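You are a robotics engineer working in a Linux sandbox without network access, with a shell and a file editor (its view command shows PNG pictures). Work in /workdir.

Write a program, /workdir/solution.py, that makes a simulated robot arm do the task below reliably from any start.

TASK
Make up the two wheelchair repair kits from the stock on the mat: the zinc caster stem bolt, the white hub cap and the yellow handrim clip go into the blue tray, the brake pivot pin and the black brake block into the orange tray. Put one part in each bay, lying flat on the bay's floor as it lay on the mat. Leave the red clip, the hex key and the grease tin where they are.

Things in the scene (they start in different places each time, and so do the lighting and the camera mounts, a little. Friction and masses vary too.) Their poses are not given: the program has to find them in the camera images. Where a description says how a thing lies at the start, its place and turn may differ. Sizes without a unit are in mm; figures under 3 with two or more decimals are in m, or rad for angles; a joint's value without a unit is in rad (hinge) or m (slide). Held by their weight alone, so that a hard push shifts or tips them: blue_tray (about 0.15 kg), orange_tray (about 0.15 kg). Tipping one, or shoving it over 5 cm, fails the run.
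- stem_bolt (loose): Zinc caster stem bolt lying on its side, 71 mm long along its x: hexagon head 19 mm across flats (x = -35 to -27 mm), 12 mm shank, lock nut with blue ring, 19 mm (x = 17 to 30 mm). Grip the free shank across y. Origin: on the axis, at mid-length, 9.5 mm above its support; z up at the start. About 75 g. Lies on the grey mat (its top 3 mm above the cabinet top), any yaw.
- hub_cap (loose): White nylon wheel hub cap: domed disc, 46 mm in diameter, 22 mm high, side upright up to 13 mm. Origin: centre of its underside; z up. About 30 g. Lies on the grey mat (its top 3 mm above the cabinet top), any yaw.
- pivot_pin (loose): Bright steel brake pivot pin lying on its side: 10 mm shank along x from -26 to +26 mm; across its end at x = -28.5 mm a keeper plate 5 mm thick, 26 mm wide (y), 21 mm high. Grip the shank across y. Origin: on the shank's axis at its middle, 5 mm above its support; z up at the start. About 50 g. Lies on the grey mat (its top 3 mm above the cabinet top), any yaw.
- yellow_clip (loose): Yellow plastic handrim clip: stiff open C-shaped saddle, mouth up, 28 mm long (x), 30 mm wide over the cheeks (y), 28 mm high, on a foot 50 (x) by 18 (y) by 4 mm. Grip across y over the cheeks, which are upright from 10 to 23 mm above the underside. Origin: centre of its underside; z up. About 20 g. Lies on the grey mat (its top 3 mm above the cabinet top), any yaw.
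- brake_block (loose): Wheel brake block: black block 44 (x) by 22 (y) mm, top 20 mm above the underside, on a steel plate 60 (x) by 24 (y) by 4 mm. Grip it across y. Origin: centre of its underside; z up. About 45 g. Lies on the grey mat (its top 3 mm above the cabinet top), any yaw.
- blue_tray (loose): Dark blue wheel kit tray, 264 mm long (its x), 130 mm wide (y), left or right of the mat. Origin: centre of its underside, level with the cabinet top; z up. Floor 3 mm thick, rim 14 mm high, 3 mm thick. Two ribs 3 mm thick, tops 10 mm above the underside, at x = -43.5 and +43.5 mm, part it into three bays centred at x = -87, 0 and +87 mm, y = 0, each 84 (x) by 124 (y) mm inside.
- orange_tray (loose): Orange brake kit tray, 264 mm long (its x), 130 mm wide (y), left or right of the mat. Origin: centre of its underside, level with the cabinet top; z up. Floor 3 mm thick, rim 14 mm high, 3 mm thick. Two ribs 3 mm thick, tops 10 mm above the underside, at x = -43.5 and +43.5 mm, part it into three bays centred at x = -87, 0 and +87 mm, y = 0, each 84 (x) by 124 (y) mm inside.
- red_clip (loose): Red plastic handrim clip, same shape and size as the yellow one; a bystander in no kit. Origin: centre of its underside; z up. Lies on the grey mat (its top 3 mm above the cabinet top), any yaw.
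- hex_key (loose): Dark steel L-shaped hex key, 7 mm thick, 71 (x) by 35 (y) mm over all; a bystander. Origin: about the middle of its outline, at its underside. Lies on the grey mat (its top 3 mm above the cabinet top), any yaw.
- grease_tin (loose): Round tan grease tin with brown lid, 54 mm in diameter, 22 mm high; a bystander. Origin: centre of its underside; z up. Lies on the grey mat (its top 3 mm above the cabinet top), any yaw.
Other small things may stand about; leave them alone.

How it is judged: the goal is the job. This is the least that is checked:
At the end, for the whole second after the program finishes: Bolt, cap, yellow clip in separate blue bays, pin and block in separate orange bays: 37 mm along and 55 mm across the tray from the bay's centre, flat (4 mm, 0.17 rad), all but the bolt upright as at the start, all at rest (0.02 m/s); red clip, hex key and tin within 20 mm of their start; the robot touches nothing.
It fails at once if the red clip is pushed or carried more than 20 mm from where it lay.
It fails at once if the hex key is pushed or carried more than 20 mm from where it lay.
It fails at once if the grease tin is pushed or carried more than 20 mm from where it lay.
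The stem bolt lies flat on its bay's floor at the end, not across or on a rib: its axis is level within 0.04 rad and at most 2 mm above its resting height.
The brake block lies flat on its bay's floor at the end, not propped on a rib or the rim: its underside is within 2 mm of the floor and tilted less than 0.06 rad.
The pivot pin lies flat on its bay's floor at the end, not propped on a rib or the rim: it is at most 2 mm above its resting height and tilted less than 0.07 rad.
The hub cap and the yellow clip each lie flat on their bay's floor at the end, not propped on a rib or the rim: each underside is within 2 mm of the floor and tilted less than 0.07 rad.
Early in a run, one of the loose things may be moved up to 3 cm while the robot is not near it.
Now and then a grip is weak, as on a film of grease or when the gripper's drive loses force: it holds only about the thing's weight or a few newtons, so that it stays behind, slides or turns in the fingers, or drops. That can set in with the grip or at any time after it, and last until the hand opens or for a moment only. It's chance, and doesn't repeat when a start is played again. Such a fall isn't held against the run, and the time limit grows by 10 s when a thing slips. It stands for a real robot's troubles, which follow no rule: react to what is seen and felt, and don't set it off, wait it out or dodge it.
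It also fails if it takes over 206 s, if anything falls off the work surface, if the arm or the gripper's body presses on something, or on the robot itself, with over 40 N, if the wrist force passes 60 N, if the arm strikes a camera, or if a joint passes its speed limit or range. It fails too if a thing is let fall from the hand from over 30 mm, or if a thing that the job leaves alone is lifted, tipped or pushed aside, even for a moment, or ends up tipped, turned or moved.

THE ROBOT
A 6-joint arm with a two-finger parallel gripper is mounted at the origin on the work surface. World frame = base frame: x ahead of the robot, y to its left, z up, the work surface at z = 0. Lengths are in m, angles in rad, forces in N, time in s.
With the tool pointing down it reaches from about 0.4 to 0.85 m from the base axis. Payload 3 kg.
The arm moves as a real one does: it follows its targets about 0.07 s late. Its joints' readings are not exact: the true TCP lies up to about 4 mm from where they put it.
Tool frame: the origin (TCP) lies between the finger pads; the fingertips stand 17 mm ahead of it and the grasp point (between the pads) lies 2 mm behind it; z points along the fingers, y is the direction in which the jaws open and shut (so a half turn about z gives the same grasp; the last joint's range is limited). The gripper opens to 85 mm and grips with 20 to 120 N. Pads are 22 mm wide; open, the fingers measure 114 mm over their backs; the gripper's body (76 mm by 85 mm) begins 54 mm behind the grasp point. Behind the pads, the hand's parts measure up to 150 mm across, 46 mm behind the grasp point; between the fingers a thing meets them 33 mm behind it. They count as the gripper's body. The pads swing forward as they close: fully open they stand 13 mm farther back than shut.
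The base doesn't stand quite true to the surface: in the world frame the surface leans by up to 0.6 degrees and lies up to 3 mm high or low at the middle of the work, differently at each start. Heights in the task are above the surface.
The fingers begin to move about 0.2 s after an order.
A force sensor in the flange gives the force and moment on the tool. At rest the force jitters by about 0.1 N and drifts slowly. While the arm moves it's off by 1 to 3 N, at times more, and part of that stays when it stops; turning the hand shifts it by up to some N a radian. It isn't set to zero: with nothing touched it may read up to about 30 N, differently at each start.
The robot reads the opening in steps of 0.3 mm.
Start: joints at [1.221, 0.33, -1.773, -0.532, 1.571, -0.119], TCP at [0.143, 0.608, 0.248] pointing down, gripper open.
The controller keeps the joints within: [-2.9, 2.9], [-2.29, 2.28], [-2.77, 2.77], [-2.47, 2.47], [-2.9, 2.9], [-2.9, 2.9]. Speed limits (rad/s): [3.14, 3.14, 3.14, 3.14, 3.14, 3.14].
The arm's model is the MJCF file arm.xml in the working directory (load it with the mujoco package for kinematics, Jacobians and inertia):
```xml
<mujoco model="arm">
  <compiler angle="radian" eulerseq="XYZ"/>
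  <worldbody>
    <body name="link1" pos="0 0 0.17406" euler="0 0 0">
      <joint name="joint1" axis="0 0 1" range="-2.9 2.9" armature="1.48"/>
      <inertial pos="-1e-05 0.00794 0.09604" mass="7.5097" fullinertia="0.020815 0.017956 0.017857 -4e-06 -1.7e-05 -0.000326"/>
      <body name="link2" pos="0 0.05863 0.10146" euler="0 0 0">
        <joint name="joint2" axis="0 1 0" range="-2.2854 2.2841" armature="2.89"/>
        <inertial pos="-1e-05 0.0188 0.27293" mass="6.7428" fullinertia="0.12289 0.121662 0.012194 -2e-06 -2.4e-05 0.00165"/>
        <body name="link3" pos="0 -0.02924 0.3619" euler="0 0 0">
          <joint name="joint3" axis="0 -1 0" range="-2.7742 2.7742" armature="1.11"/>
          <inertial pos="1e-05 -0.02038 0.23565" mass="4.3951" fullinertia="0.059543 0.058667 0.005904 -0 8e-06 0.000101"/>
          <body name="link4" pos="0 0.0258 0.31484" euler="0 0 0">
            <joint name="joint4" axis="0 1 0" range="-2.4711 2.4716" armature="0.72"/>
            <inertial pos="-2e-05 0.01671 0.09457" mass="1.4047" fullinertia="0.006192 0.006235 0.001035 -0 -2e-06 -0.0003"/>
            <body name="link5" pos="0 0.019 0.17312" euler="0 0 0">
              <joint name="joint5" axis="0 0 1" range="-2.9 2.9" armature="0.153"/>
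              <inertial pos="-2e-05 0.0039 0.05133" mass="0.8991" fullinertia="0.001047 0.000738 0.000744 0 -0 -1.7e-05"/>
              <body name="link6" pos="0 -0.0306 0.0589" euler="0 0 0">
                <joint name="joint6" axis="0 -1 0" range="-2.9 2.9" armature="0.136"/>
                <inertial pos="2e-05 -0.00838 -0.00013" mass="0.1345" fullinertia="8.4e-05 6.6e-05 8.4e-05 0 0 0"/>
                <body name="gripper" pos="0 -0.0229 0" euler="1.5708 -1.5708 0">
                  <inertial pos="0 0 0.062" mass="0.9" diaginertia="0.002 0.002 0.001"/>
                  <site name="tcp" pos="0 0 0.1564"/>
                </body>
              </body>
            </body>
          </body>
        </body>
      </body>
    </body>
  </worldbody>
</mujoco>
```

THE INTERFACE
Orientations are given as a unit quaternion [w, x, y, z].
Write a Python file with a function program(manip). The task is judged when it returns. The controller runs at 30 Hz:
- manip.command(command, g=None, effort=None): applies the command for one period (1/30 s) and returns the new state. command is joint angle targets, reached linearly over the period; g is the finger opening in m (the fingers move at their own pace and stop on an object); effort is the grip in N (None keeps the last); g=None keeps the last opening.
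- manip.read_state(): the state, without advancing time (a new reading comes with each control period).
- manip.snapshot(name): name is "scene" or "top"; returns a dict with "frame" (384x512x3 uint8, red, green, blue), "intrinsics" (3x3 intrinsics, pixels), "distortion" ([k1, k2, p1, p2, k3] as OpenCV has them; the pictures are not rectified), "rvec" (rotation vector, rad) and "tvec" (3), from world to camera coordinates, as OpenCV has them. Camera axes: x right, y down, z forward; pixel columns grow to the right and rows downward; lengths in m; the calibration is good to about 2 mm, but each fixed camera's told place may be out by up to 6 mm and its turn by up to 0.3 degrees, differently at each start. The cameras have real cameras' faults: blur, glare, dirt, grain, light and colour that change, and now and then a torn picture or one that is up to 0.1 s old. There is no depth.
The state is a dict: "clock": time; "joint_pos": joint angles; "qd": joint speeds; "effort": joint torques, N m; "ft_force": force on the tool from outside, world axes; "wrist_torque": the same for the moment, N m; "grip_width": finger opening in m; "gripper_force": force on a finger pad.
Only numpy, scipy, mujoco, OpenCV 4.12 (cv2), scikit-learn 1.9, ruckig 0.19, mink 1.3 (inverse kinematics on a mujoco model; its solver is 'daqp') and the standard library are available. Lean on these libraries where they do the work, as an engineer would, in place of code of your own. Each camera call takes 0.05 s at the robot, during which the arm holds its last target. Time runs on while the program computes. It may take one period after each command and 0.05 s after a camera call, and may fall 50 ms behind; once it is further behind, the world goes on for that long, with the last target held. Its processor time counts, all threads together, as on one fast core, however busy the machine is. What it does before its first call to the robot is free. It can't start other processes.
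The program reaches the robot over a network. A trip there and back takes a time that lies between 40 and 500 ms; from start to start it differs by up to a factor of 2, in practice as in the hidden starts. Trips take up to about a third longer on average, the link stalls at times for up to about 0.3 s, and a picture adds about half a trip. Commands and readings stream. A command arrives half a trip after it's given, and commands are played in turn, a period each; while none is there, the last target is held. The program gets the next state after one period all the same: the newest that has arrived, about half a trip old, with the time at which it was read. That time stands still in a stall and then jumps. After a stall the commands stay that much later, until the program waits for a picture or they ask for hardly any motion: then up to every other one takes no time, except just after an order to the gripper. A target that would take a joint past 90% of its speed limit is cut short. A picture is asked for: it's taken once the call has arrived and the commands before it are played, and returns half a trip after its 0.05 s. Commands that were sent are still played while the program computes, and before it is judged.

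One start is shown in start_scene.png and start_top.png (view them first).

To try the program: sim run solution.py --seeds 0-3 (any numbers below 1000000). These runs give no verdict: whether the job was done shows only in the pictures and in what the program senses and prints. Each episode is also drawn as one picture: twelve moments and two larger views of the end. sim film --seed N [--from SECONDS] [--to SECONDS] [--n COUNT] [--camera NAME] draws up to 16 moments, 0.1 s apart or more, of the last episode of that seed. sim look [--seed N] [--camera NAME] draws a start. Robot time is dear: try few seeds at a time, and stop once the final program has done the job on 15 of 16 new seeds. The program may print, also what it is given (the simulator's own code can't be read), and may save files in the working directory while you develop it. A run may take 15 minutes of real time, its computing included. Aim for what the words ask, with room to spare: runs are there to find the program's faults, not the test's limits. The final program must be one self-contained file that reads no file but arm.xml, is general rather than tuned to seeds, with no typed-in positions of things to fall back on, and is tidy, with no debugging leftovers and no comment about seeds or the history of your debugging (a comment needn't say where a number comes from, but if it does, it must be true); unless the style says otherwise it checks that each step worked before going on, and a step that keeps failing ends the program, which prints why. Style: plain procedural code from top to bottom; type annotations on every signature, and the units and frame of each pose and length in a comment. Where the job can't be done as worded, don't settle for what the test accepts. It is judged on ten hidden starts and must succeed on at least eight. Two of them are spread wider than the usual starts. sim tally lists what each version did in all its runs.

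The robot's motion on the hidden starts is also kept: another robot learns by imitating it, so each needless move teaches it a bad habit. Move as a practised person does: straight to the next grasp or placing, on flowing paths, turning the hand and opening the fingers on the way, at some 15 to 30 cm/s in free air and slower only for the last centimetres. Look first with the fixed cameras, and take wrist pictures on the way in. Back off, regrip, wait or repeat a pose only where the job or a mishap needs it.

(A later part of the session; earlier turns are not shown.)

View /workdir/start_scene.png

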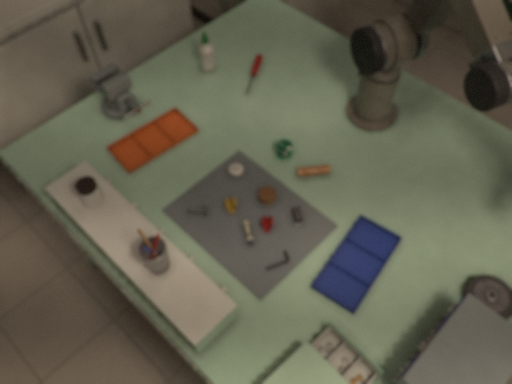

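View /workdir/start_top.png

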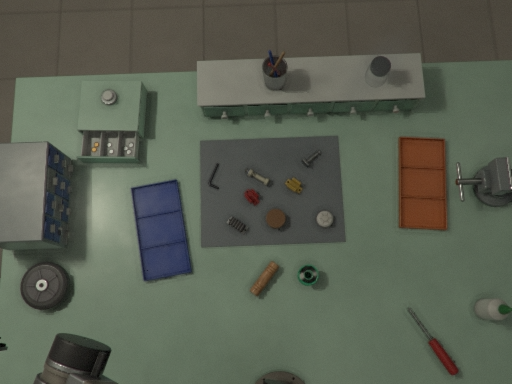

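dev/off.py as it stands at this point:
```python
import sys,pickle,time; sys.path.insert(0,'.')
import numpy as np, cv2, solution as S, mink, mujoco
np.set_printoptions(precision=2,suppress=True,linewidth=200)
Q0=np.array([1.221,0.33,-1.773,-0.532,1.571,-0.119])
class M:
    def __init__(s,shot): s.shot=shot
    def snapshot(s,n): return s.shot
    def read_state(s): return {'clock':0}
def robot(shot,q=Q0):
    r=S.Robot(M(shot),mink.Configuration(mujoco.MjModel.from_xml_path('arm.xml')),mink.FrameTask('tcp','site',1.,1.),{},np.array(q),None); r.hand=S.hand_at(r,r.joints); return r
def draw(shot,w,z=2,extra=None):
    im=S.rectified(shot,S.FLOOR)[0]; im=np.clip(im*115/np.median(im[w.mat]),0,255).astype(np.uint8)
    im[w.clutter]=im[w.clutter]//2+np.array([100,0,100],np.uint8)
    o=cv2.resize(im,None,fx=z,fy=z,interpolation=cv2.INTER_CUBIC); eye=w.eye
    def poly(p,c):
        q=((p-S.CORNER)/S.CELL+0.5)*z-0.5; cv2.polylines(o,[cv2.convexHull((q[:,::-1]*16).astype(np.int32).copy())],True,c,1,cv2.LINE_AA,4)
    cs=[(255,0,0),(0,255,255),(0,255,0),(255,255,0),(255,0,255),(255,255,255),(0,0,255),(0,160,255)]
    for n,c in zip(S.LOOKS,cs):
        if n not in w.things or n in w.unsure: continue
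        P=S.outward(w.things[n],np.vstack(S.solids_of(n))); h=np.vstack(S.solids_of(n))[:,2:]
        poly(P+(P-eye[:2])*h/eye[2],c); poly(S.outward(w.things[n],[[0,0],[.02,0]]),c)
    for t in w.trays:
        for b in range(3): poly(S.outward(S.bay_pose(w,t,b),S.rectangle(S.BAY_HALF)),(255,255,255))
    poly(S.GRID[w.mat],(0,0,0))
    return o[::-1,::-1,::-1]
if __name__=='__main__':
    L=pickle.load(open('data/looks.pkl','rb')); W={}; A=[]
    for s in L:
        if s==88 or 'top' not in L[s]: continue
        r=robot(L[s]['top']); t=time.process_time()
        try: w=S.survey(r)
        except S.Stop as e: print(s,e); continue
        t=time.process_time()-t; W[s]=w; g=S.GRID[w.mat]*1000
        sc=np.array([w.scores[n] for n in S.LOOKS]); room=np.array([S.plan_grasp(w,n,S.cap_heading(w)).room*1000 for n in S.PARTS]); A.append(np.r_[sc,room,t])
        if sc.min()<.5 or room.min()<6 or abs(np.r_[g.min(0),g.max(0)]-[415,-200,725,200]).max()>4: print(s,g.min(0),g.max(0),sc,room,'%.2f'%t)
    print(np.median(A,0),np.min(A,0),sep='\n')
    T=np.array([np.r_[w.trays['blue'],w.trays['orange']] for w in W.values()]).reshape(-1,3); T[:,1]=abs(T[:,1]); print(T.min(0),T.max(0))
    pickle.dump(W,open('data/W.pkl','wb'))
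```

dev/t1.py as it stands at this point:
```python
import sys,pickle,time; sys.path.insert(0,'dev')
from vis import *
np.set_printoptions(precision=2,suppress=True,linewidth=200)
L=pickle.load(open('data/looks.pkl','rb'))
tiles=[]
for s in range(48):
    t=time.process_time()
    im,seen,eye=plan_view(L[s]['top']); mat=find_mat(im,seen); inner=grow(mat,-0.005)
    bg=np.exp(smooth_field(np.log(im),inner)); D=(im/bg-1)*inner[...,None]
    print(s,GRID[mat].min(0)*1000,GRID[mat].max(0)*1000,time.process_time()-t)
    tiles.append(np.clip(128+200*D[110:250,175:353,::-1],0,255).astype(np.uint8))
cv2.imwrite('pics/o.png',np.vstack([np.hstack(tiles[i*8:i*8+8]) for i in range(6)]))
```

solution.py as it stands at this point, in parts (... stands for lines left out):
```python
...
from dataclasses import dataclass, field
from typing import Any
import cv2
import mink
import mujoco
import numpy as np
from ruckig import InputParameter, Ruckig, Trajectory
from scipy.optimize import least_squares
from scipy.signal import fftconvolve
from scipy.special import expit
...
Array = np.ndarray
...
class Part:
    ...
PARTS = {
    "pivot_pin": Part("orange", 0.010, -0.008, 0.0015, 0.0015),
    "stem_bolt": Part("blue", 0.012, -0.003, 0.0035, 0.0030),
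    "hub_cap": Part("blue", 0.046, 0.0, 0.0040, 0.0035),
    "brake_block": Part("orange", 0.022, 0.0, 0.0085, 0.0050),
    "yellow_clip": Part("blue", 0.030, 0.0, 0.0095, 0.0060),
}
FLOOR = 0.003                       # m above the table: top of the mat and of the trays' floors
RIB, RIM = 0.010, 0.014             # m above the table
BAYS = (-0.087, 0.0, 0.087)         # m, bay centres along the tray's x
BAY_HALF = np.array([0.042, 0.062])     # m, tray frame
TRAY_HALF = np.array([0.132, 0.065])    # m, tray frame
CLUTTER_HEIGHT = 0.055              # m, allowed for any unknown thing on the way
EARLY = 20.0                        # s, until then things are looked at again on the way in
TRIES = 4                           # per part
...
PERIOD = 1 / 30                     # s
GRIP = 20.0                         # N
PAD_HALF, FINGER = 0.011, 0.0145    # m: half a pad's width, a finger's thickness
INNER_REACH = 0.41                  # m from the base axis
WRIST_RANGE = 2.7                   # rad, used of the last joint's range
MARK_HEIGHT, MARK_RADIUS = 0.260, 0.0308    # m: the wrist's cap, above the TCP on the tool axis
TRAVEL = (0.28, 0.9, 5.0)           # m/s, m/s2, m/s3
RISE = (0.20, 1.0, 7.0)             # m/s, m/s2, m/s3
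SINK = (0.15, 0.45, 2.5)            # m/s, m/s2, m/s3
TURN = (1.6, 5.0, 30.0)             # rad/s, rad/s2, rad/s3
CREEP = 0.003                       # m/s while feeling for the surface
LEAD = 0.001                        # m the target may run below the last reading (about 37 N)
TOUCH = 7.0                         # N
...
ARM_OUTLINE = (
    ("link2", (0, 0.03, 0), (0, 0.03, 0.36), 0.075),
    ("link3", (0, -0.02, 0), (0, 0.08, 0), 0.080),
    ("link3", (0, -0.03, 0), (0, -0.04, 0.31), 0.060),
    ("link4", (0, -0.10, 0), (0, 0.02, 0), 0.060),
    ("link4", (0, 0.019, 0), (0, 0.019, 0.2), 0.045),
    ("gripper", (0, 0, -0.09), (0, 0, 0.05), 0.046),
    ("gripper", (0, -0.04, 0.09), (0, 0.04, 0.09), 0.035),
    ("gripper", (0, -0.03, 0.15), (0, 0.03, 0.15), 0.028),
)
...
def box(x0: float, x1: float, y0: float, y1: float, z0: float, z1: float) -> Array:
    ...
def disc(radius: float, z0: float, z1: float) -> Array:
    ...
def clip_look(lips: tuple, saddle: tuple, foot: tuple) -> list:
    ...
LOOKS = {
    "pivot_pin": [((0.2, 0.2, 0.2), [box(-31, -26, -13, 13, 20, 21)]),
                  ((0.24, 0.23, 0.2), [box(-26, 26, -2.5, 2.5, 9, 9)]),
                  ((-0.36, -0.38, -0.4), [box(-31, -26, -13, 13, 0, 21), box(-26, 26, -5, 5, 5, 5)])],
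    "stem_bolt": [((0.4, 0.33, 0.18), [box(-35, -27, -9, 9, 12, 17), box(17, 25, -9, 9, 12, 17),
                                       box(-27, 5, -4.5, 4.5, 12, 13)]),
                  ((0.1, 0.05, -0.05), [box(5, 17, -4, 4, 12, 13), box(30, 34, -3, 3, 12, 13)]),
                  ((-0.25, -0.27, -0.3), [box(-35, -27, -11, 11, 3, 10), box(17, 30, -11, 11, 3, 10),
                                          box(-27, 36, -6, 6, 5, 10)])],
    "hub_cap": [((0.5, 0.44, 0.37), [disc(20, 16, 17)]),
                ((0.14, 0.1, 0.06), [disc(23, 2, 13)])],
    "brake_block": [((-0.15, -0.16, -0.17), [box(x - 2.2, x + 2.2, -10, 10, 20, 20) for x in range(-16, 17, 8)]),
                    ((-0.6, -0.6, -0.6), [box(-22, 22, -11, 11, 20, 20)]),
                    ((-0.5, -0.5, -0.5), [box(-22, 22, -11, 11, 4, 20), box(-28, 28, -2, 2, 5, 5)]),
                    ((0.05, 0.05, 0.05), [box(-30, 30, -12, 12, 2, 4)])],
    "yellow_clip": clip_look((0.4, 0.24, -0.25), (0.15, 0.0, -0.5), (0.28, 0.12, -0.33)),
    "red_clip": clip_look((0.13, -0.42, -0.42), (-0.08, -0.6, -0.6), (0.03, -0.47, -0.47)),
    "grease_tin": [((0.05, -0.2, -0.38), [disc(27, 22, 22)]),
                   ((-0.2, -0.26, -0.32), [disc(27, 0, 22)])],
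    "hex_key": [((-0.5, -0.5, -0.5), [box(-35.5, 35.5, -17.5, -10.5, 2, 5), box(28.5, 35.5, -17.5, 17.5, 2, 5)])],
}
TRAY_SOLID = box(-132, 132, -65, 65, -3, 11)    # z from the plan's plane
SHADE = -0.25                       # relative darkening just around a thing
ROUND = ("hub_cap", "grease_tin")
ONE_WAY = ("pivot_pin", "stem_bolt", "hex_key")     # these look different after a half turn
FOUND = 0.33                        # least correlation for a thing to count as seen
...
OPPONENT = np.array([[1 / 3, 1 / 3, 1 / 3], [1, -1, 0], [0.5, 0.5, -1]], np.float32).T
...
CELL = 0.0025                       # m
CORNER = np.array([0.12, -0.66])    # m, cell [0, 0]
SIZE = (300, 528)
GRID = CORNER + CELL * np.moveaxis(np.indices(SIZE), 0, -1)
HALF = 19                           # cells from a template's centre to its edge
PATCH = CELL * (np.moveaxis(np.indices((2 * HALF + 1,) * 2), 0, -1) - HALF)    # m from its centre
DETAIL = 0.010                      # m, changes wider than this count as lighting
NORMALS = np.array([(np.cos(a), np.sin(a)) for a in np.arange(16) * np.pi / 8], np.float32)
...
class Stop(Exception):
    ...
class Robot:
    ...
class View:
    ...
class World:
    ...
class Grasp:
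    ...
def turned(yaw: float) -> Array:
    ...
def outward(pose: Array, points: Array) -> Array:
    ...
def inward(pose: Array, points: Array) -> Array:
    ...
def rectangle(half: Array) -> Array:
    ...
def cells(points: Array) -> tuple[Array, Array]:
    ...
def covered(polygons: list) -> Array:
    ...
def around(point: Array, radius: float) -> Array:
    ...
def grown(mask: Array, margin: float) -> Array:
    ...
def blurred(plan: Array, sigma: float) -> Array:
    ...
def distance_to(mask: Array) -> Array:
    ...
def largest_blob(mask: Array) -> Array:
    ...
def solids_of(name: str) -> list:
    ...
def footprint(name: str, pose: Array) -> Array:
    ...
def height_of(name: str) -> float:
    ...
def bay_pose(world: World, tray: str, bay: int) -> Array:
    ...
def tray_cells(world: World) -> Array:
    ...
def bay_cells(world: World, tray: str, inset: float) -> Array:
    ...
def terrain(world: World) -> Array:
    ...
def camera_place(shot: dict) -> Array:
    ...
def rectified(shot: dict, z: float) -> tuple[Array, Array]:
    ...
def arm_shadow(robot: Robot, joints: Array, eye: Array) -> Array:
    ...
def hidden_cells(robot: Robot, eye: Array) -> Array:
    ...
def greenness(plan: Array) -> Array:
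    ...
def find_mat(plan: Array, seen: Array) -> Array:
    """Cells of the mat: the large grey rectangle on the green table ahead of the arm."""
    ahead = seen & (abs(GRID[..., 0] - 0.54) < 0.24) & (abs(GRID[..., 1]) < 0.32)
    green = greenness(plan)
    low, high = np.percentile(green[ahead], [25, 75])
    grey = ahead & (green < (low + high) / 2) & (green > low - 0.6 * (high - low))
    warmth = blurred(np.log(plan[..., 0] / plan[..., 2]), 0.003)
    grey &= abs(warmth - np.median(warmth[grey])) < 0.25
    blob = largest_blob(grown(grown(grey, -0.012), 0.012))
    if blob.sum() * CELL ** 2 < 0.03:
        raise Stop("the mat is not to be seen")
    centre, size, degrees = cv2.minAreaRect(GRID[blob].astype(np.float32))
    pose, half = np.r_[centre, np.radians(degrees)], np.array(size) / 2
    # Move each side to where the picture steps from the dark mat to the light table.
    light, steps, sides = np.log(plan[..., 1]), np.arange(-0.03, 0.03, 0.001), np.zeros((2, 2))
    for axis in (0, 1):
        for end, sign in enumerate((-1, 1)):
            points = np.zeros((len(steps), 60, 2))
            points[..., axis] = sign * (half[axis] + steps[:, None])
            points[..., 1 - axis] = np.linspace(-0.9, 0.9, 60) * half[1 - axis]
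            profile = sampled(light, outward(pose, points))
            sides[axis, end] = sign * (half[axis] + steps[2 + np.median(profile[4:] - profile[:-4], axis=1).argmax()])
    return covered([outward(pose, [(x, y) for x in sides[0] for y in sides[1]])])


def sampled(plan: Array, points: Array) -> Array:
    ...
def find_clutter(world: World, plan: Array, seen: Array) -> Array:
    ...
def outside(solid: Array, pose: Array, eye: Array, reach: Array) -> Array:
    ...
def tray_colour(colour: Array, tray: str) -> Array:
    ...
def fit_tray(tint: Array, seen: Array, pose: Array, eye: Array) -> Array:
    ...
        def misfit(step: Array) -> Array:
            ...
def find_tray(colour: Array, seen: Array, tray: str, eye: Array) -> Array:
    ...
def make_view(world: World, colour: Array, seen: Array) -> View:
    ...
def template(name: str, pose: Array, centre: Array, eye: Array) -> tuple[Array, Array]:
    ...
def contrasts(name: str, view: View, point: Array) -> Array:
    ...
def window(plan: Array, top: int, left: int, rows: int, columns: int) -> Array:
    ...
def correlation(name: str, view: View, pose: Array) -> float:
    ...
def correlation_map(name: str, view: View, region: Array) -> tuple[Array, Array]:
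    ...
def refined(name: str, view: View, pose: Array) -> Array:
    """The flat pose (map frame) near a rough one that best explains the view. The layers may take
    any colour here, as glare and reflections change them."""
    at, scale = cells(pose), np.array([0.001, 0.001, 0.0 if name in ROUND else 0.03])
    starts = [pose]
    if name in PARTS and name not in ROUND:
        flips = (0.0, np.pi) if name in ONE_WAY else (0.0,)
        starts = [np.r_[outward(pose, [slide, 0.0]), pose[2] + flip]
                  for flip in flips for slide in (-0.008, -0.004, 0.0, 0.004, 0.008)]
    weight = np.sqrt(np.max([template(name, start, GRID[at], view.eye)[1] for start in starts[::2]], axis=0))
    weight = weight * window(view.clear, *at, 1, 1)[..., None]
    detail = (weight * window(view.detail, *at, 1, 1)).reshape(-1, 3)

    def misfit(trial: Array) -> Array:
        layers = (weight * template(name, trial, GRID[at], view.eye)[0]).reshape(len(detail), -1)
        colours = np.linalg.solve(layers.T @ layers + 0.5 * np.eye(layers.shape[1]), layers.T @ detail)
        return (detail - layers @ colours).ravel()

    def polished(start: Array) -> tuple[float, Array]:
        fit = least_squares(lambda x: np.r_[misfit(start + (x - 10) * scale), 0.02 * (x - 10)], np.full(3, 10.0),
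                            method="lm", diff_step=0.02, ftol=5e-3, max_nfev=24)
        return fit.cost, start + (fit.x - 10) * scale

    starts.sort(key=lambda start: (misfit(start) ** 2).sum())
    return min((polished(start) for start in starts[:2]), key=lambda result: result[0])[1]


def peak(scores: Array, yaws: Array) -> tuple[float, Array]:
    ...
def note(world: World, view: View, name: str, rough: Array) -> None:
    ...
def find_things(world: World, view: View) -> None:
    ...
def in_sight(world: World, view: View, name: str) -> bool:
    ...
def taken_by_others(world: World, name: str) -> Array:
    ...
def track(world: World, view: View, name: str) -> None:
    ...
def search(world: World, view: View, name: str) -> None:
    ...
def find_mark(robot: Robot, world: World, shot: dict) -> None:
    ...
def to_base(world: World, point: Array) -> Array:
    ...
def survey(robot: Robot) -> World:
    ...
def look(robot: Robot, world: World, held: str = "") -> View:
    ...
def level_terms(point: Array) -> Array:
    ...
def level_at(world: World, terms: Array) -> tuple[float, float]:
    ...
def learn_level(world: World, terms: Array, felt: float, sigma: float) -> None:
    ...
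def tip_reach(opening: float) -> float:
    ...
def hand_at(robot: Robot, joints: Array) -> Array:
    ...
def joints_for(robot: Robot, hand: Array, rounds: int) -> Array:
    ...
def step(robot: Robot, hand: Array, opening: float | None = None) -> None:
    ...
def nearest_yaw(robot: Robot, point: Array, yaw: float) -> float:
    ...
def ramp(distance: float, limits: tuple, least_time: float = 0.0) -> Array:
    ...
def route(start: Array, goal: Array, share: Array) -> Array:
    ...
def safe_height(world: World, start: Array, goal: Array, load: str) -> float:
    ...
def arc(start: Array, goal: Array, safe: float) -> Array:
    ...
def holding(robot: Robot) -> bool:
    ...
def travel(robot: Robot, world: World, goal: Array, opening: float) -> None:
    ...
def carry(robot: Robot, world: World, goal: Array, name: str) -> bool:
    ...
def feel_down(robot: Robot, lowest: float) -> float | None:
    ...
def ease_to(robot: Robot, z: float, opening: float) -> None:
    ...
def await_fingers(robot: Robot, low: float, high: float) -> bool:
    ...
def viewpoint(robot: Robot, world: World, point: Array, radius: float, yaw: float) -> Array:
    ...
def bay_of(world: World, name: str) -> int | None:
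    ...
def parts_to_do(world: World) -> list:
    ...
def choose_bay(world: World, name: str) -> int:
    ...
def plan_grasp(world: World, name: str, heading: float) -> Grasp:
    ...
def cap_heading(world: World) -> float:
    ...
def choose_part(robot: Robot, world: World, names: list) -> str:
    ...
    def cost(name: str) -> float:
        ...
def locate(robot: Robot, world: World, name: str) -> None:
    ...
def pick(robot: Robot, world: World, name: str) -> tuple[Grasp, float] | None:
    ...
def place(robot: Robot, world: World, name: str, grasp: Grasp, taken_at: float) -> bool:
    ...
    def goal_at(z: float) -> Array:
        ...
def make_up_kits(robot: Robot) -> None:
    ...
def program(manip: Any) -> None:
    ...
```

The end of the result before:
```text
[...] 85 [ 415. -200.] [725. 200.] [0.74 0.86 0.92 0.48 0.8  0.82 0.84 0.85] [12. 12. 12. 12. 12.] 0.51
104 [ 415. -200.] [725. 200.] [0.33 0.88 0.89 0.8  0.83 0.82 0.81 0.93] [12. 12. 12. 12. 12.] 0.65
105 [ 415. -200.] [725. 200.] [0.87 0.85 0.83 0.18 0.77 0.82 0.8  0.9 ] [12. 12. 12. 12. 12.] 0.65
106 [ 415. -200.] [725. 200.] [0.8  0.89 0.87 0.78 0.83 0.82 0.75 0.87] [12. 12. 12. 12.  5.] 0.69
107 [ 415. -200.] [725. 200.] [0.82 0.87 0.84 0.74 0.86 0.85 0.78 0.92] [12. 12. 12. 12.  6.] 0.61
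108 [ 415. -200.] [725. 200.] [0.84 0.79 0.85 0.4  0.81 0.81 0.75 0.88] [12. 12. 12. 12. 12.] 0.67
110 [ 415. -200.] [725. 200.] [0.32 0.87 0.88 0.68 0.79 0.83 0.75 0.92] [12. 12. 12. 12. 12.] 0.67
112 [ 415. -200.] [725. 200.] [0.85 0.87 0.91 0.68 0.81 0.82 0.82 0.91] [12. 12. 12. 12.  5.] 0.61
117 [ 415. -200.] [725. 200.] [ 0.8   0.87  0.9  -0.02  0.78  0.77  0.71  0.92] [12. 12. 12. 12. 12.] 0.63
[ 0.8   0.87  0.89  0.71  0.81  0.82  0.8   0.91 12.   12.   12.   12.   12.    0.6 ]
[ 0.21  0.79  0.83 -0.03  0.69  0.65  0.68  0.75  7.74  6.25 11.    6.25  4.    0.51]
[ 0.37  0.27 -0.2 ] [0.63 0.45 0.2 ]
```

```bash
cd /workdir; python - <<'E'
s=open('solution.py').read()
s=s.replace('''    grey &= abs(warmth - np.median(warmth[grey])) < 0.25
''','''    grey &= (abs(warmth - np.median(warmth[grey])) < 0.25) & (plan[..., 1] < 1.45 * np.median(plan[grey, 1]))
''')
s=s.replace('''    """The flat pose (map frame) near a rough one that best explains the view. The layers may take
    any colour here, as glare and reflections change them."""''','''    """The flat pose (map frame) near a rough one that best explains the view, both with the usual
    contrasts and with the layers free to take any colour, as glare and reflections change them."""''')
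s=s.replace('''    detail = (weight * window(view.detail, *at, 1, 1)).reshape(-1, 3)
''','''    detail, usual = (weight * window(view.detail, *at, 1, 1)).reshape(-1, 3), contrasts(name, view, pose)
''')
s=s.replace('''        return (detail - layers @ colours).ravel()
''','''        expected = layers @ usual
        gain = max(0.0, (expected * detail).sum() / ((expected ** 2).sum() + 1e-6))
        return np.r_[(detail - layers @ colours).ravel(), 0.6 * (detail - gain * expected).ravel()]
''')
open('solution.py','w').write(s)
E
OMP_NUM_THREADS=1 python dev/off.py; cat > dev/crops.py <<'E'
import sys; sys.path.insert(0,'dev')
from off import *
L=pickle.load(open('data/looks.pkl','rb'));W=pickle.load(open('data/W.pkl','rb'))
u=np.stack(np.meshgrid(np.arange(-.042,.042,.0006),np.arange(-.024,.024,.0006)),-1); out=[]
for n,h in(('pivot_pin',.011),('brake_block',.023),('stem_bolt',.015)):
  T=[]
  for s in W:
    p=W[s].things[n]; sh=L[s]['top']; w=S.outward(p,u); P=np.dstack([w,np.full(w.shape[:2],h)])
    uv=cv2.projectPoints(P.reshape(-1,3),sh['rvec'],sh['tvec'],sh['intrinsics'],sh['distortion'])[0].reshape(*w.shape).astype(np.float32)
    o=cv2.remap(sh['frame'].astype(np.float32),uv[...,0],uv[...,1],cv2.INTER_LANCZOS4); o=o*140/np.median(o[0],0)
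    for x in(-22,0,22): o[:8,int((x+42)/.6)]=(255,0,0)
    o[40,:6]=(255,0,0); T.append(o)
  T+=[T[0]*0]*12; out.append(np.vstack([np.hstack(T[i*12:i*12+12]) for i in range(10)]))
cv2.imwrite('pics/o.png',np.clip(np.vstack(out[:2]),0,255).astype(np.uint8)[...,::-1])
cv2.imwrite('pics/o2.png',np.clip(out[2],0,255).astype(np.uint8)[...,::-1])
ims=[draw(L[s]['top'],W[s],2)[:,::1] for s in(5,11,39,28,47,67)]
cv2.imwrite('pics/o3.png',np.vstack([np.hstack(ims[i*2:i*2+2]) for i in range(3)]))
E
python dev/crops.py
```

View /workdir/pics/o.png

View /workdir/pics/o3.png

```text
0 [ 415. -200.] [725. 200.] [0.8  0.89 0.9  0.44 0.8  0.73 0.8  0.93] [12. 12. 12. 12. 12.] 0.82
23 [ 415. -200.] [725. 200.] [0.82 0.84 0.9  0.45 0.77 0.74 0.82 0.92] [12. 12. 12. 12. 12.] 0.71
36 [ 415. -200.] [725. 200.] [0.76 0.8  0.92 0.37 0.84 0.82 0.7  0.91] [12. 12. 12. 11. 12.] 0.64
39 [ 415. -200.] [725. 200.] [0.82 0.79 0.87 0.44 0.77 0.83 0.76 0.79] [12. 12. 12. 12. 12.] 0.67
41 [ 415. -200.] [725. 200.] [0.87 0.85 0.84 0.48 0.81 0.82 0.69 0.92] [12.    9.25 12.   12.   12.  ] 0.69
42 [ 415. -200.] [725. 200.] [0.78 0.86 0.92 0.46 0.79 0.84 0.81 0.88] [12. 12. 12. 12. 12.] 0.70
47 [ 415. -200.] [725. 200.] [0.89 0.83 0.91 0.61 0.77 0.8  0.8  0.88] [ 8.   11.24 12.   12.    5.75] 0.72
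67 [ 415. -200.] [725. 200.] [0.79 0.87 0.9  0.75 0.86 0.83 0.82 0.82] [12. 12. 12. 12.  4.] 0.70
74 [ 415. -200.] [725. 200.] [0.9  0.86 0.9  0.48 0.82 0.84 0.78 0.87] [11.24 12.   12.   12.    9.25] 0.73
75 [ 415. -200.] [725. 200.] [0.84 0.86 0.88 0.48 0.81 0.81 0.79 0.92] [12.   12.   11.74  8.75 12.  ] 0.76
79 [ 415. -200.] [725. 200.] [0.64 0.86 0.91 0.39 0.79 0.78 0.77 0.91] [12. 12. 12. 12. 12.] 0.78
85 [ 415. -200.] [725. 200.] [0.74 0.86 0.92 0.5  0.8  0.82 0.84 0.85] [12. 12. 12. 12. 12.] 0.68
106 [ 415. -200.] [725. 200.] [0.8  0.89 0.87 0.78 0.83 0.82 0.76 0.87] [12. 12. 12. 12.  5.] 0.81
107 [ 415. -200.] [725. 200.] [0.82 0.87 0.85 0.74 0.86 0.85 0.79 0.92] [12. 12. 12. 12.  6.] 0.81
108 [ 415. -200.] [725. 200.] [0.84 0.79 0.85 0.41 0.81 0.81 0.75 0.88] [12. 12. 12. 12. 12.] 0.84
112 [ 415. -200.] [725. 200.] [0.85 0.87 0.91 0.68 0.81 0.82 0.82 0.91] [12. 12. 12. 12.  5.] 0.73
[ 0.8   0.87  0.89  0.71  0.81  0.82  0.8   0.91 12.   12.   12.   12.   12.    0.74]
[ 0.55  0.79  0.83  0.37  0.69  0.65  0.68  0.75  7.74  6.25 11.    6.25  4.    0.63]
[ 0.37  0.27 -0.2 ] [0.63 0.45 0.2 ]
```

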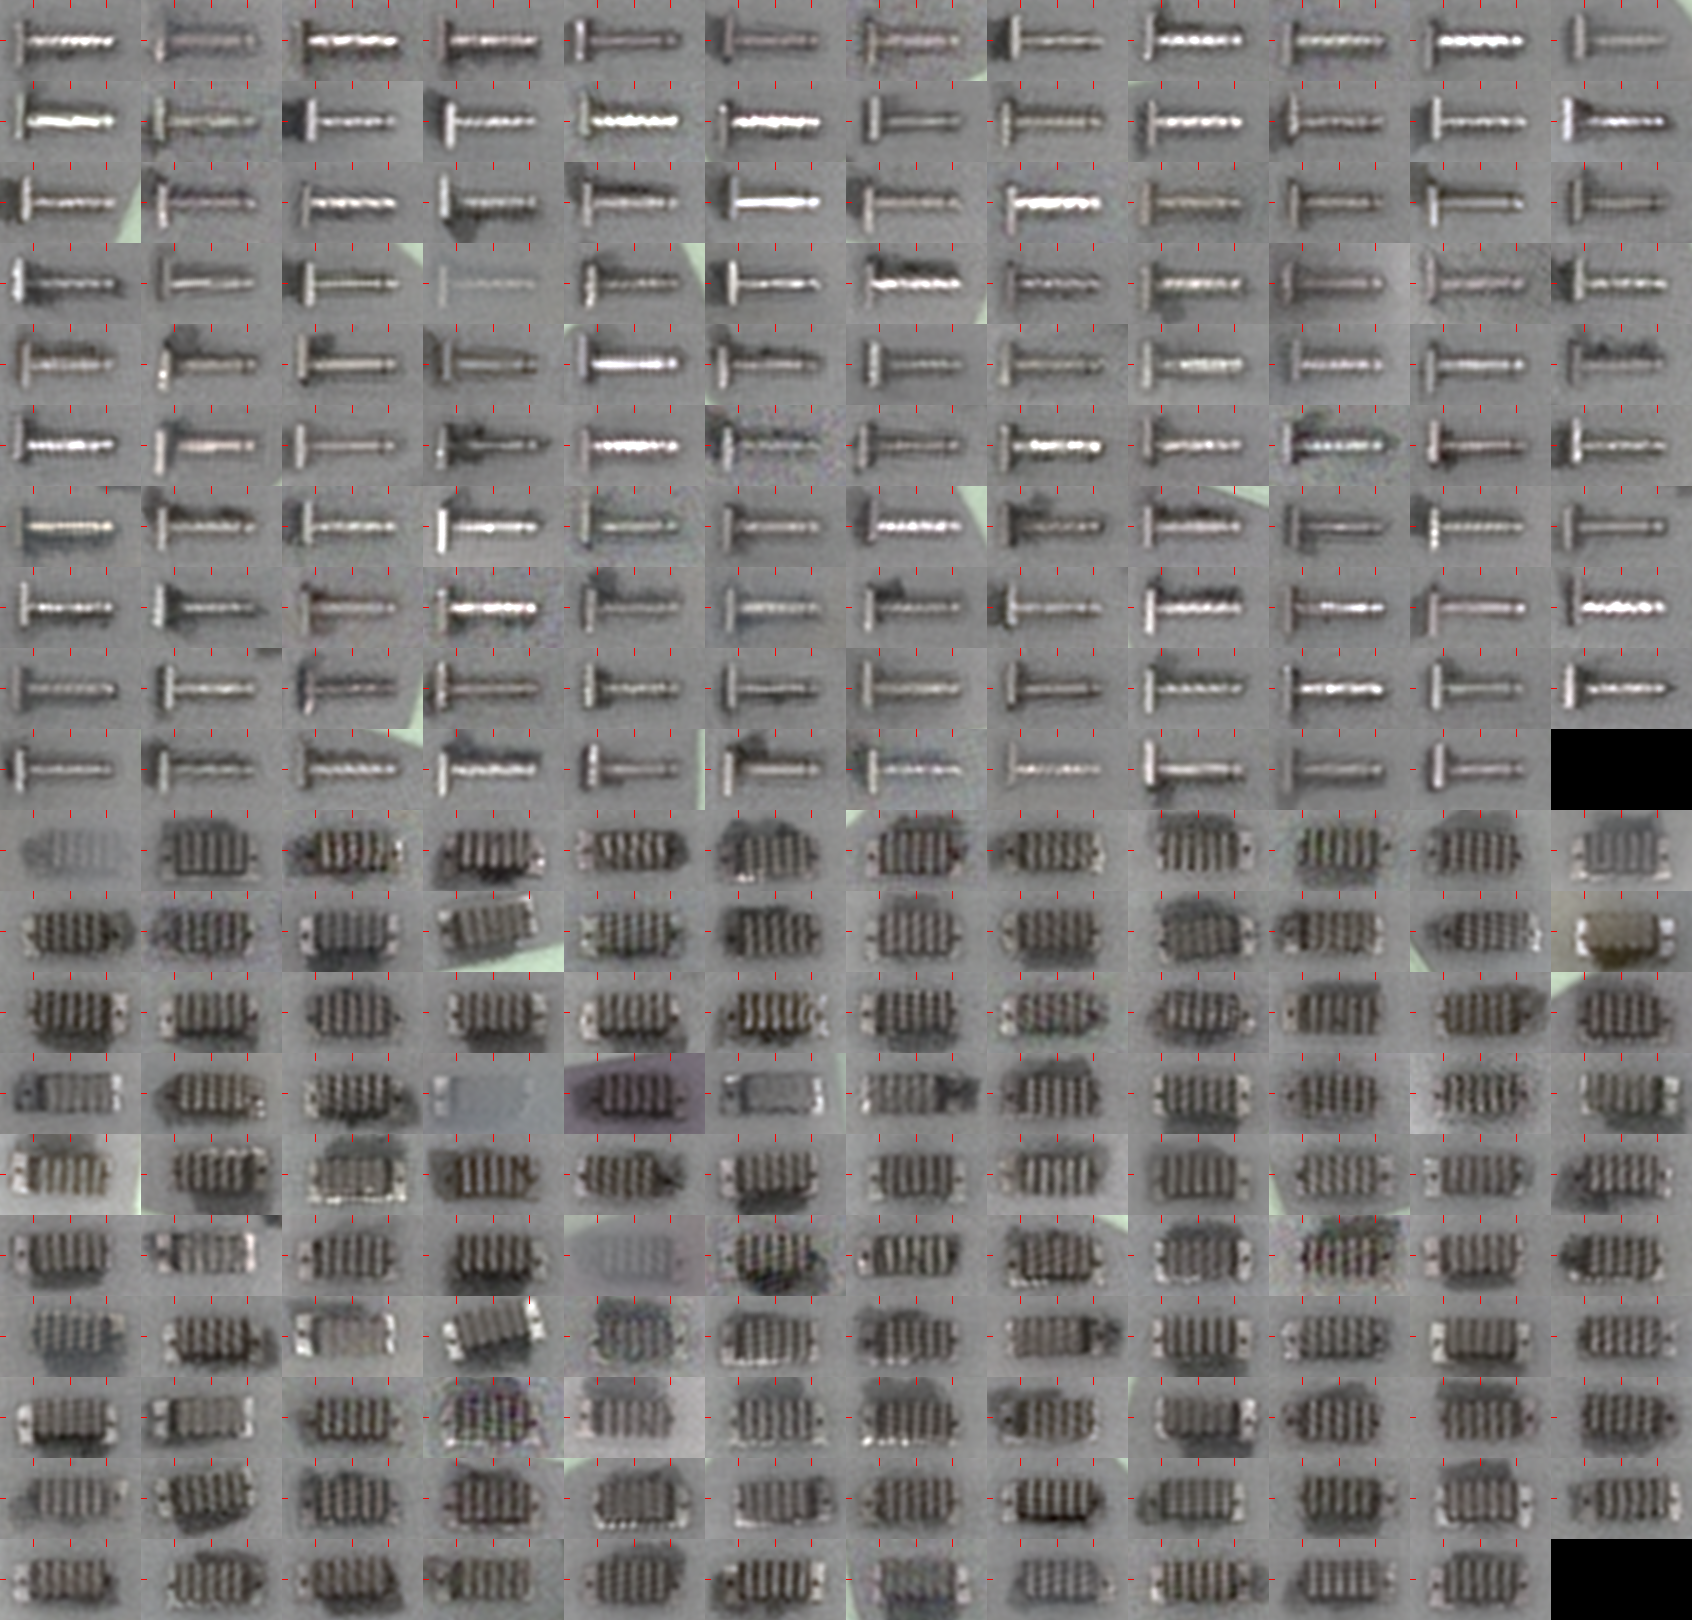

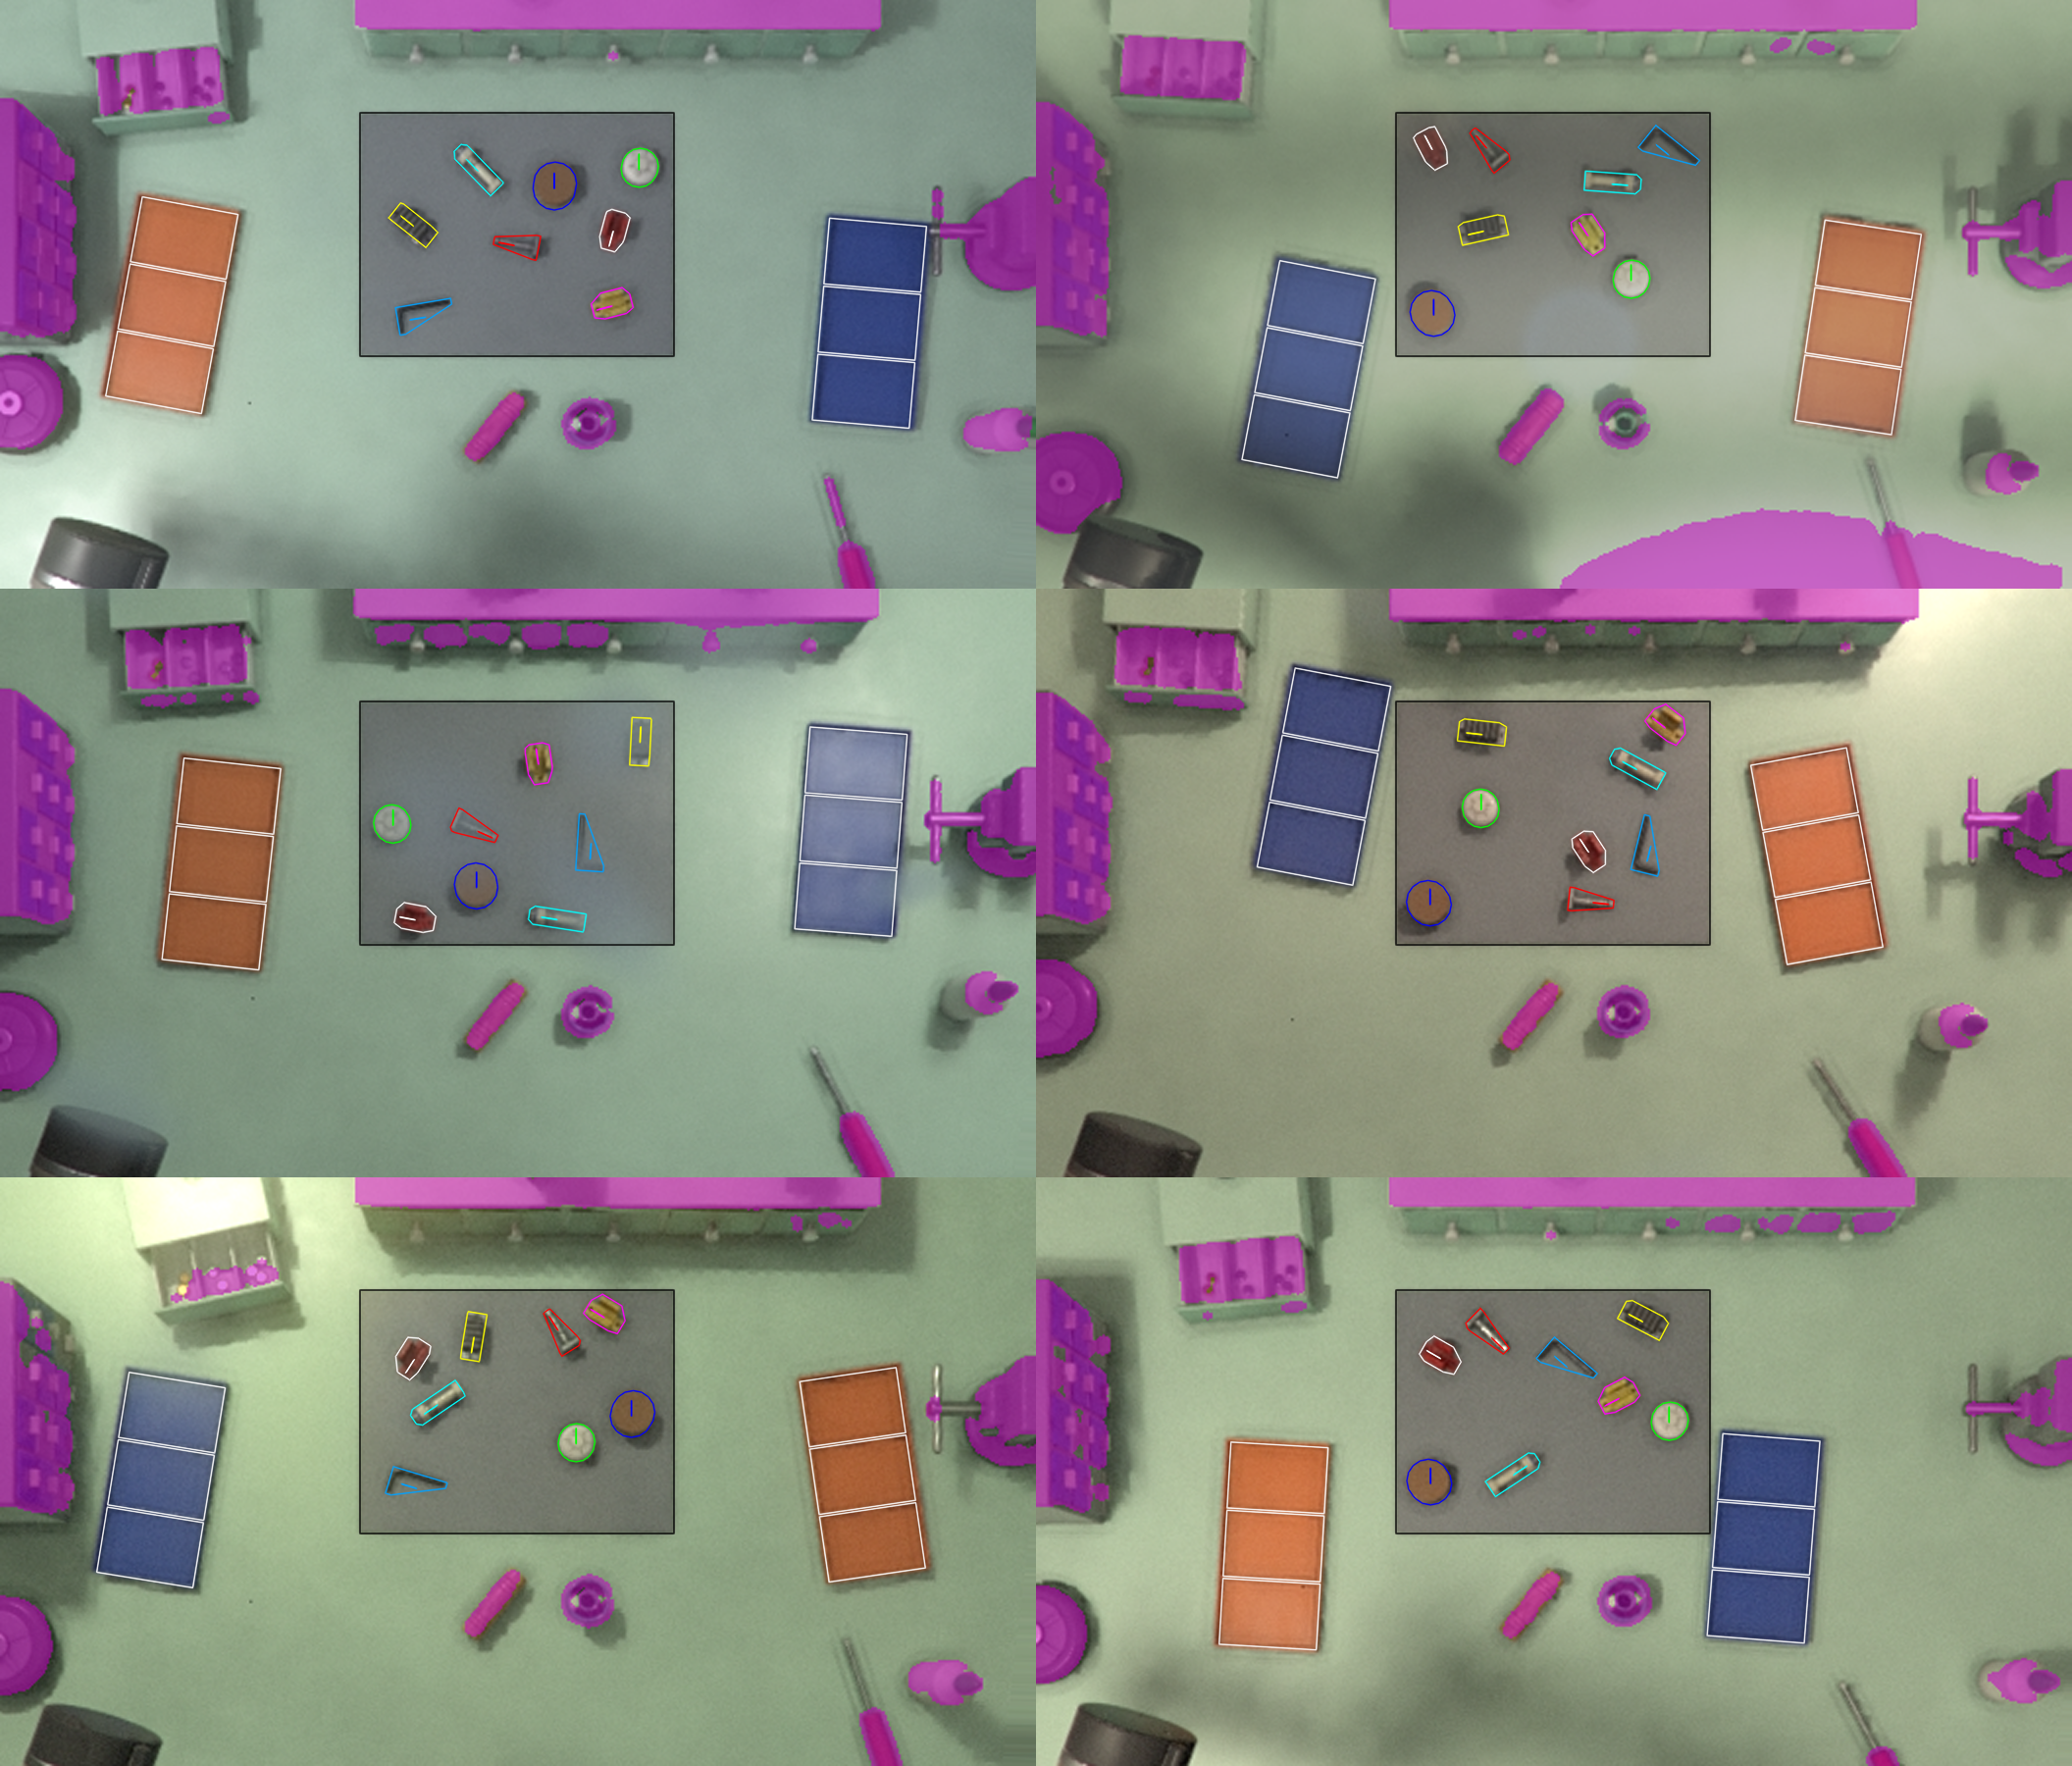

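```bash
cd /workdir; mkdir -p runs; cat > dev/wrap_tail.py <<'E'

# ---- dev logging
import pickle as _p, glob as _g, copy as _c, time as _t, traceback as _tb
_LOG={'steps':[],'looks':[],'ev':[]}
class _M:
    def __init__(s,m): s.m=m; s.st=None
    def read_state(s): return s.m.read_state()
    def command(s,q,g=None,e=None):
        st=s.m.command(q,g,e); _LOG['steps'].append((np.array(q),g,st)); return st
    def snapshot(s,n):
        sh=s.m.snapshot(n); s.shot=sh; s.t=_t.process_time(); return sh
def _snap(robot,w,held):
    _LOG['looks'].append(dict(shot=robot.manip.shot,q=robot.joints.copy(),held=held,i=len(_LOG['steps']),clock=robot.manip.read_state()['clock'],cpu=_t.process_time()-robot.manip.t,
        world=World(**{k:(v if k in('mat','clutter') else _c.deepcopy(v)) for k,v in vars(w).items()}).__dict__))
_look,_survey,_feel,_program=look,survey,feel_down,program
def look(robot,world,held=''):
    v=_look(robot,world,held); _snap(robot,world,held); return v
def survey(robot):
    w=_survey(robot); _snap(robot,w,''); return w
def feel_down(robot,*a):
    i=len(_LOG['steps']); z=robot.hand[2]; r=_feel(robot,*a); _LOG['ev'].append(('feel',i,len(_LOG['steps']),z,a,r)); return r
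def program(manip):
    try: _program(_M(manip))
    finally:
        import os
        n='runs/r%d.pkl'%(int(_t.time()*1000)%10**9); _p.dump(_LOG,open(n,'wb')); print('log',n)
E
cat > dev/run.sh <<'E'
#!/bin/bash
cd /workdir; cat solution.py dev/wrap_tail.py $2 > dev/logged.py; sim run dev/logged.py --seeds $1 | tee runs/last.txt; cat runs/last.txt >> runs/all.txt
python - <<'P'
import re,os
seed=None
for l in open('runs/last.txt'):
    m=re.match(r'seed (\d+):',l)
    if m: seed=m[1]
    m=re.search(r'log (runs/\S+)',l)
    if m: os.rename(m[1],f'runs/s{seed}.pkl')
P
E
chmod +x dev/run.sh; cat > dev/rep.py <<'E'
import sys; sys.path.insert(0,'dev')
from off import *
np.set_printoptions(precision=1)
def load(s): return pickle.load(open(f'runs/s{s}.pkl','rb'))
if __name__=='__main__':
  for s in sys.argv[1:]:
    G=load(s); r=robot(None); prev=None; print('== seed',s)
    for k,l in enumerate(G['looks']):
        w=S.World(**l['world']); ch=''
        if prev:
            for n in w.things:
                d=w.things[n]-prev.things[n]
                if n in w.unsure and n not in prev.unsure: ch+=f' {n}?'
                elif (n in prev.unsure and n not in w.unsure) or abs(d).max()>0:
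                    b=S.bay_of(w,n) if n in S.PARTS else None
                    ch+=f' {n}:{d[:2]*1000}{np.degrees(d[2]):.0f}d s={w.scores[n]:.2f}'+(f' bay{b}{S.inward(S.bay_pose(w,S.PARTS[n].tray,b),w.things[n])*1000}' if b is not None else '')
            for t in w.trays:
                d=(w.trays[t]-prev.trays[t])*[1000,1000,57]
                if abs(d).max()>1.2: ch+=f' {t}:{d}'
        mk=w.marks[-1]*1000 if prev and len(w.marks)>len(prev.marks) else None
        print(k,'%.1f cpu %.2f'%(l['clock'],l['cpu']),l['held'],mk,ch); prev=w
    for e in G['ev']:
        f=np.array([x[2]['ft_force'] for x in G['steps'][e[1]:e[2]+30]]); f=np.linalg.norm(f-np.median(f[:e[2]-e[1]],0),axis=1)
        print('feel %.1fs from %.1f felt %s peak %.0f'%((e[2]-e[1])/30,e[3]*1000,e[5] and round(e[5]*1000,1),f.max()))
    print('level',w.level*1000)
E
dev/run.sh 1-2; python dev/rep.py 1 2
```

```text
seed 1: ran (55.0 s, 0.92 s of it while the program computed)
  peaks (forces smoothed over 0.04 s; joint_speed as a share of its limit): {'wrist_N': 42.1, 'joint_speed': 0.66}
  printed:
      9.2 s  pivot_pin: gripped at 8.7 mm
     17.0 s  pivot_pin: set down
     21.3 s  yellow_clip: gripped at 29.5 mm
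     28.7 s  yellow_clip: set down
     31.6 s  hub_cap: gripped at 44.6 mm
     34.5 s  hub_cap: set down
     41.0 s  stem_bolt: gripped at 10.9 mm
     44.5 s  stem_bolt: set down
     48.3 s  brake_block: gripped at 21.5 mm
     51.8 s  brake_block: set down
     53.4 s  both kits are made up; each part was seen in its bay.
    log runs/r223434294.pkl
seed 2: ran (51.38 s, 0.97 s of it while the program computed)
  peaks (forces smoothed over 0.04 s; joint_speed as a share of its limit): {'wrist_N': 47.15, 'joint_speed': 0.61}
  printed:
      9.2 s  pivot_pin: gripped at 9.0 mm
     19.4 s  pivot_pin: set down
     23.4 s  yellow_clip: gripped at 29.5 mm
     30.1 s  yellow_clip: set down
     33.1 s  stem_bolt: gripped at 10.9 mm
     35.9 s  stem_bolt: set down
     39.0 s  hub_cap: gripped at 44.6 mm
     41.7 s  hub_cap: set down
     45.1 s  brake_block: gripped at 21.5 mm
     48.1 s  brake_block: set down
     49.9 s  both kits are made up; each part was seen in its bay.
    log runs/r223427016.pkl
seed 1 drawn, picture: /workdir/pics/film_6_1.png
seed 2 drawn, picture: /workdir/pics/film_6_2.png
2 run
== seed 1
0 1.0 cpu 0.94  None 
1 4.2 cpu 0.07  [394.7 235.2  -1.8  11.4] 
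2 9.2 cpu 0.17 pivot_pin [474.8 107.7  -1.8   8.7]  stem_bolt:[ -8.6 -18.7]-0d s=0.88
3 11.8 cpu 0.07 pivot_pin [475.8 425.7  -2.1  12.9]  pivot_pin?
4 17.0 cpu 0.07 pivot_pin [475.2 424.3  -1.8  11.7]  pivot_pin:[  7.8 311.2]75d s=0.72 bay2[-0.7 -0.4]
5 19.2 cpu 0.16  [545.2 268.8  -0.6  12. ]  pivot_pin:[-8.4  2.1]-1d s=0.69 bay2[-6.7  2. ] orange:[-2.5 -0.1 -0.3]
6 21.2 cpu 0.07 yellow_clip [587.6 166.2  -0.9   9.9] 
7 28.7 cpu 0.07 yellow_clip [ 498.2 -366.1   -2.1    7.2]  yellow_clip?
8 31.5 cpu 0.13 hub_cap [ 477.9 -130.3   -1.8    7.8]  yellow_clip:[-2.2 -1.6]-0d s=0.83 bay2[-2.2 -1.1]
9 34.5 cpu 0.07 hub_cap [ 412.8 -379.6   -1.2    8.1]  hub_cap?
10 41.0 cpu 0.08 stem_bolt [655.4 -62.9  -2.7   9. ]  hub_cap:[1.1 6.5]-0d s=0.90 bay1[2.2 6. ]
11 44.5 cpu 0.06 stem_bolt [ 326.6 -392.1   -0.9    8.7]  stem_bolt?
12 48.2 cpu 0.15 brake_block [635.7  65.6  -0.6   9.3]  stem_bolt:[-1.5  5.5]0d s=0.85 bay0[-0.5  5.6]
13 51.8 cpu 0.06 brake_block [385.7 420.6  -2.7  12.9]  brake_block?
14 53.4 cpu 0.13  [346.  501.9  -3.   14.4]  brake_block:[-4.6 -3.2]1d s=0.85 bay1[-3. -3.]
feel 2.6s from 25.8 felt 21.5 peak 22
feel 3.6s from 29.1 felt 22.9 peak 10
feel 3.4s from 36.9 felt 32.1 peak 10
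feel 2.9s from 24.4 felt 20.2 peak 14
level [ 1.8 -4.2 -1.4 -2.6 -0.3  0.1]
== seed 2
0 1.0 cpu 0.87  None 
1 4.3 cpu 0.16  [491.7 147.1   9.3   3.6]  yellow_clip:[ 9.3 27.1]-1d s=0.83 brake_block?
2 9.2 cpu 0.08 pivot_pin [566.9  31.8  10.8   0.3] 
3 12.1 cpu 0.13 pivot_pin [ 517.2 -375.6   13.5   -0.3]  brake_block:[-0.1  0. ]-0d s=0.60 pivot_pin?
4 19.4 cpu 0.07 pivot_pin [ 514.4 -373.9   10.2   -3.3]  pivot_pin:[ -55.5 -402.2]74d s=0.60 bay1[-0.5  0.2]
5 21.3 cpu 0.14  [ 573.8 -229.3   11.1   -6.6]  pivot_pin:[-4.4  6.9]179d s=0.79 bay1[-6.2  6. ]
6 23.3 cpu 0.07 yellow_clip [ 600.8 -135.8   11.4   -0.3] 
7 30.1 cpu 0.07 yellow_clip [590.8 356.1  11.1   6.6]  yellow_clip?
8 33.0 cpu 0.26 stem_bolt [554.7 108.1  10.2   3. ]  yellow_clip:[-3.2  4.9]-1d s=0.81 bay2[-4.2  4.2] brake_block:[0.2 0.1]0d s=0.52
9 35.9 cpu 0.06 stem_bolt [504.8 365.4  10.5   5.7]  stem_bolt?
10 38.9 cpu 0.14 hub_cap [478.   81.    9.3   3. ]  stem_bolt:[-5.1 -2.5]-0d s=0.89 bay1[-4.5 -3.3]
11 41.7 cpu 0.07 hub_cap [419.6 381.    9.6   5.4]  hub_cap?
12 45.0 cpu 0.08 brake_block [451.5 -25.    9.3   1.8]  hub_cap:[ 0.5 -0.1]0d s=0.85 bay0[0.4 0. ]
13 48.1 cpu 0.07 brake_block [ 432.6 -351.3    9.3   -3.9]  brake_block?
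14 49.9 cpu 0.25  [ 369.1 -417.6    8.4   -4.2]  brake_block:[-4.5  2.1]-2d s=0.75 bay0[-5.   1.3]
feel 2.5s from 25.5 felt 21.3 peak 34
feel 5.6s from 29.7 felt 19.7 peak 16
feel 2.9s from 37.4 felt 33.4 peak 8
level [ 1.7  1.7  7.9 -0.8 -0.1 -0.6]
```

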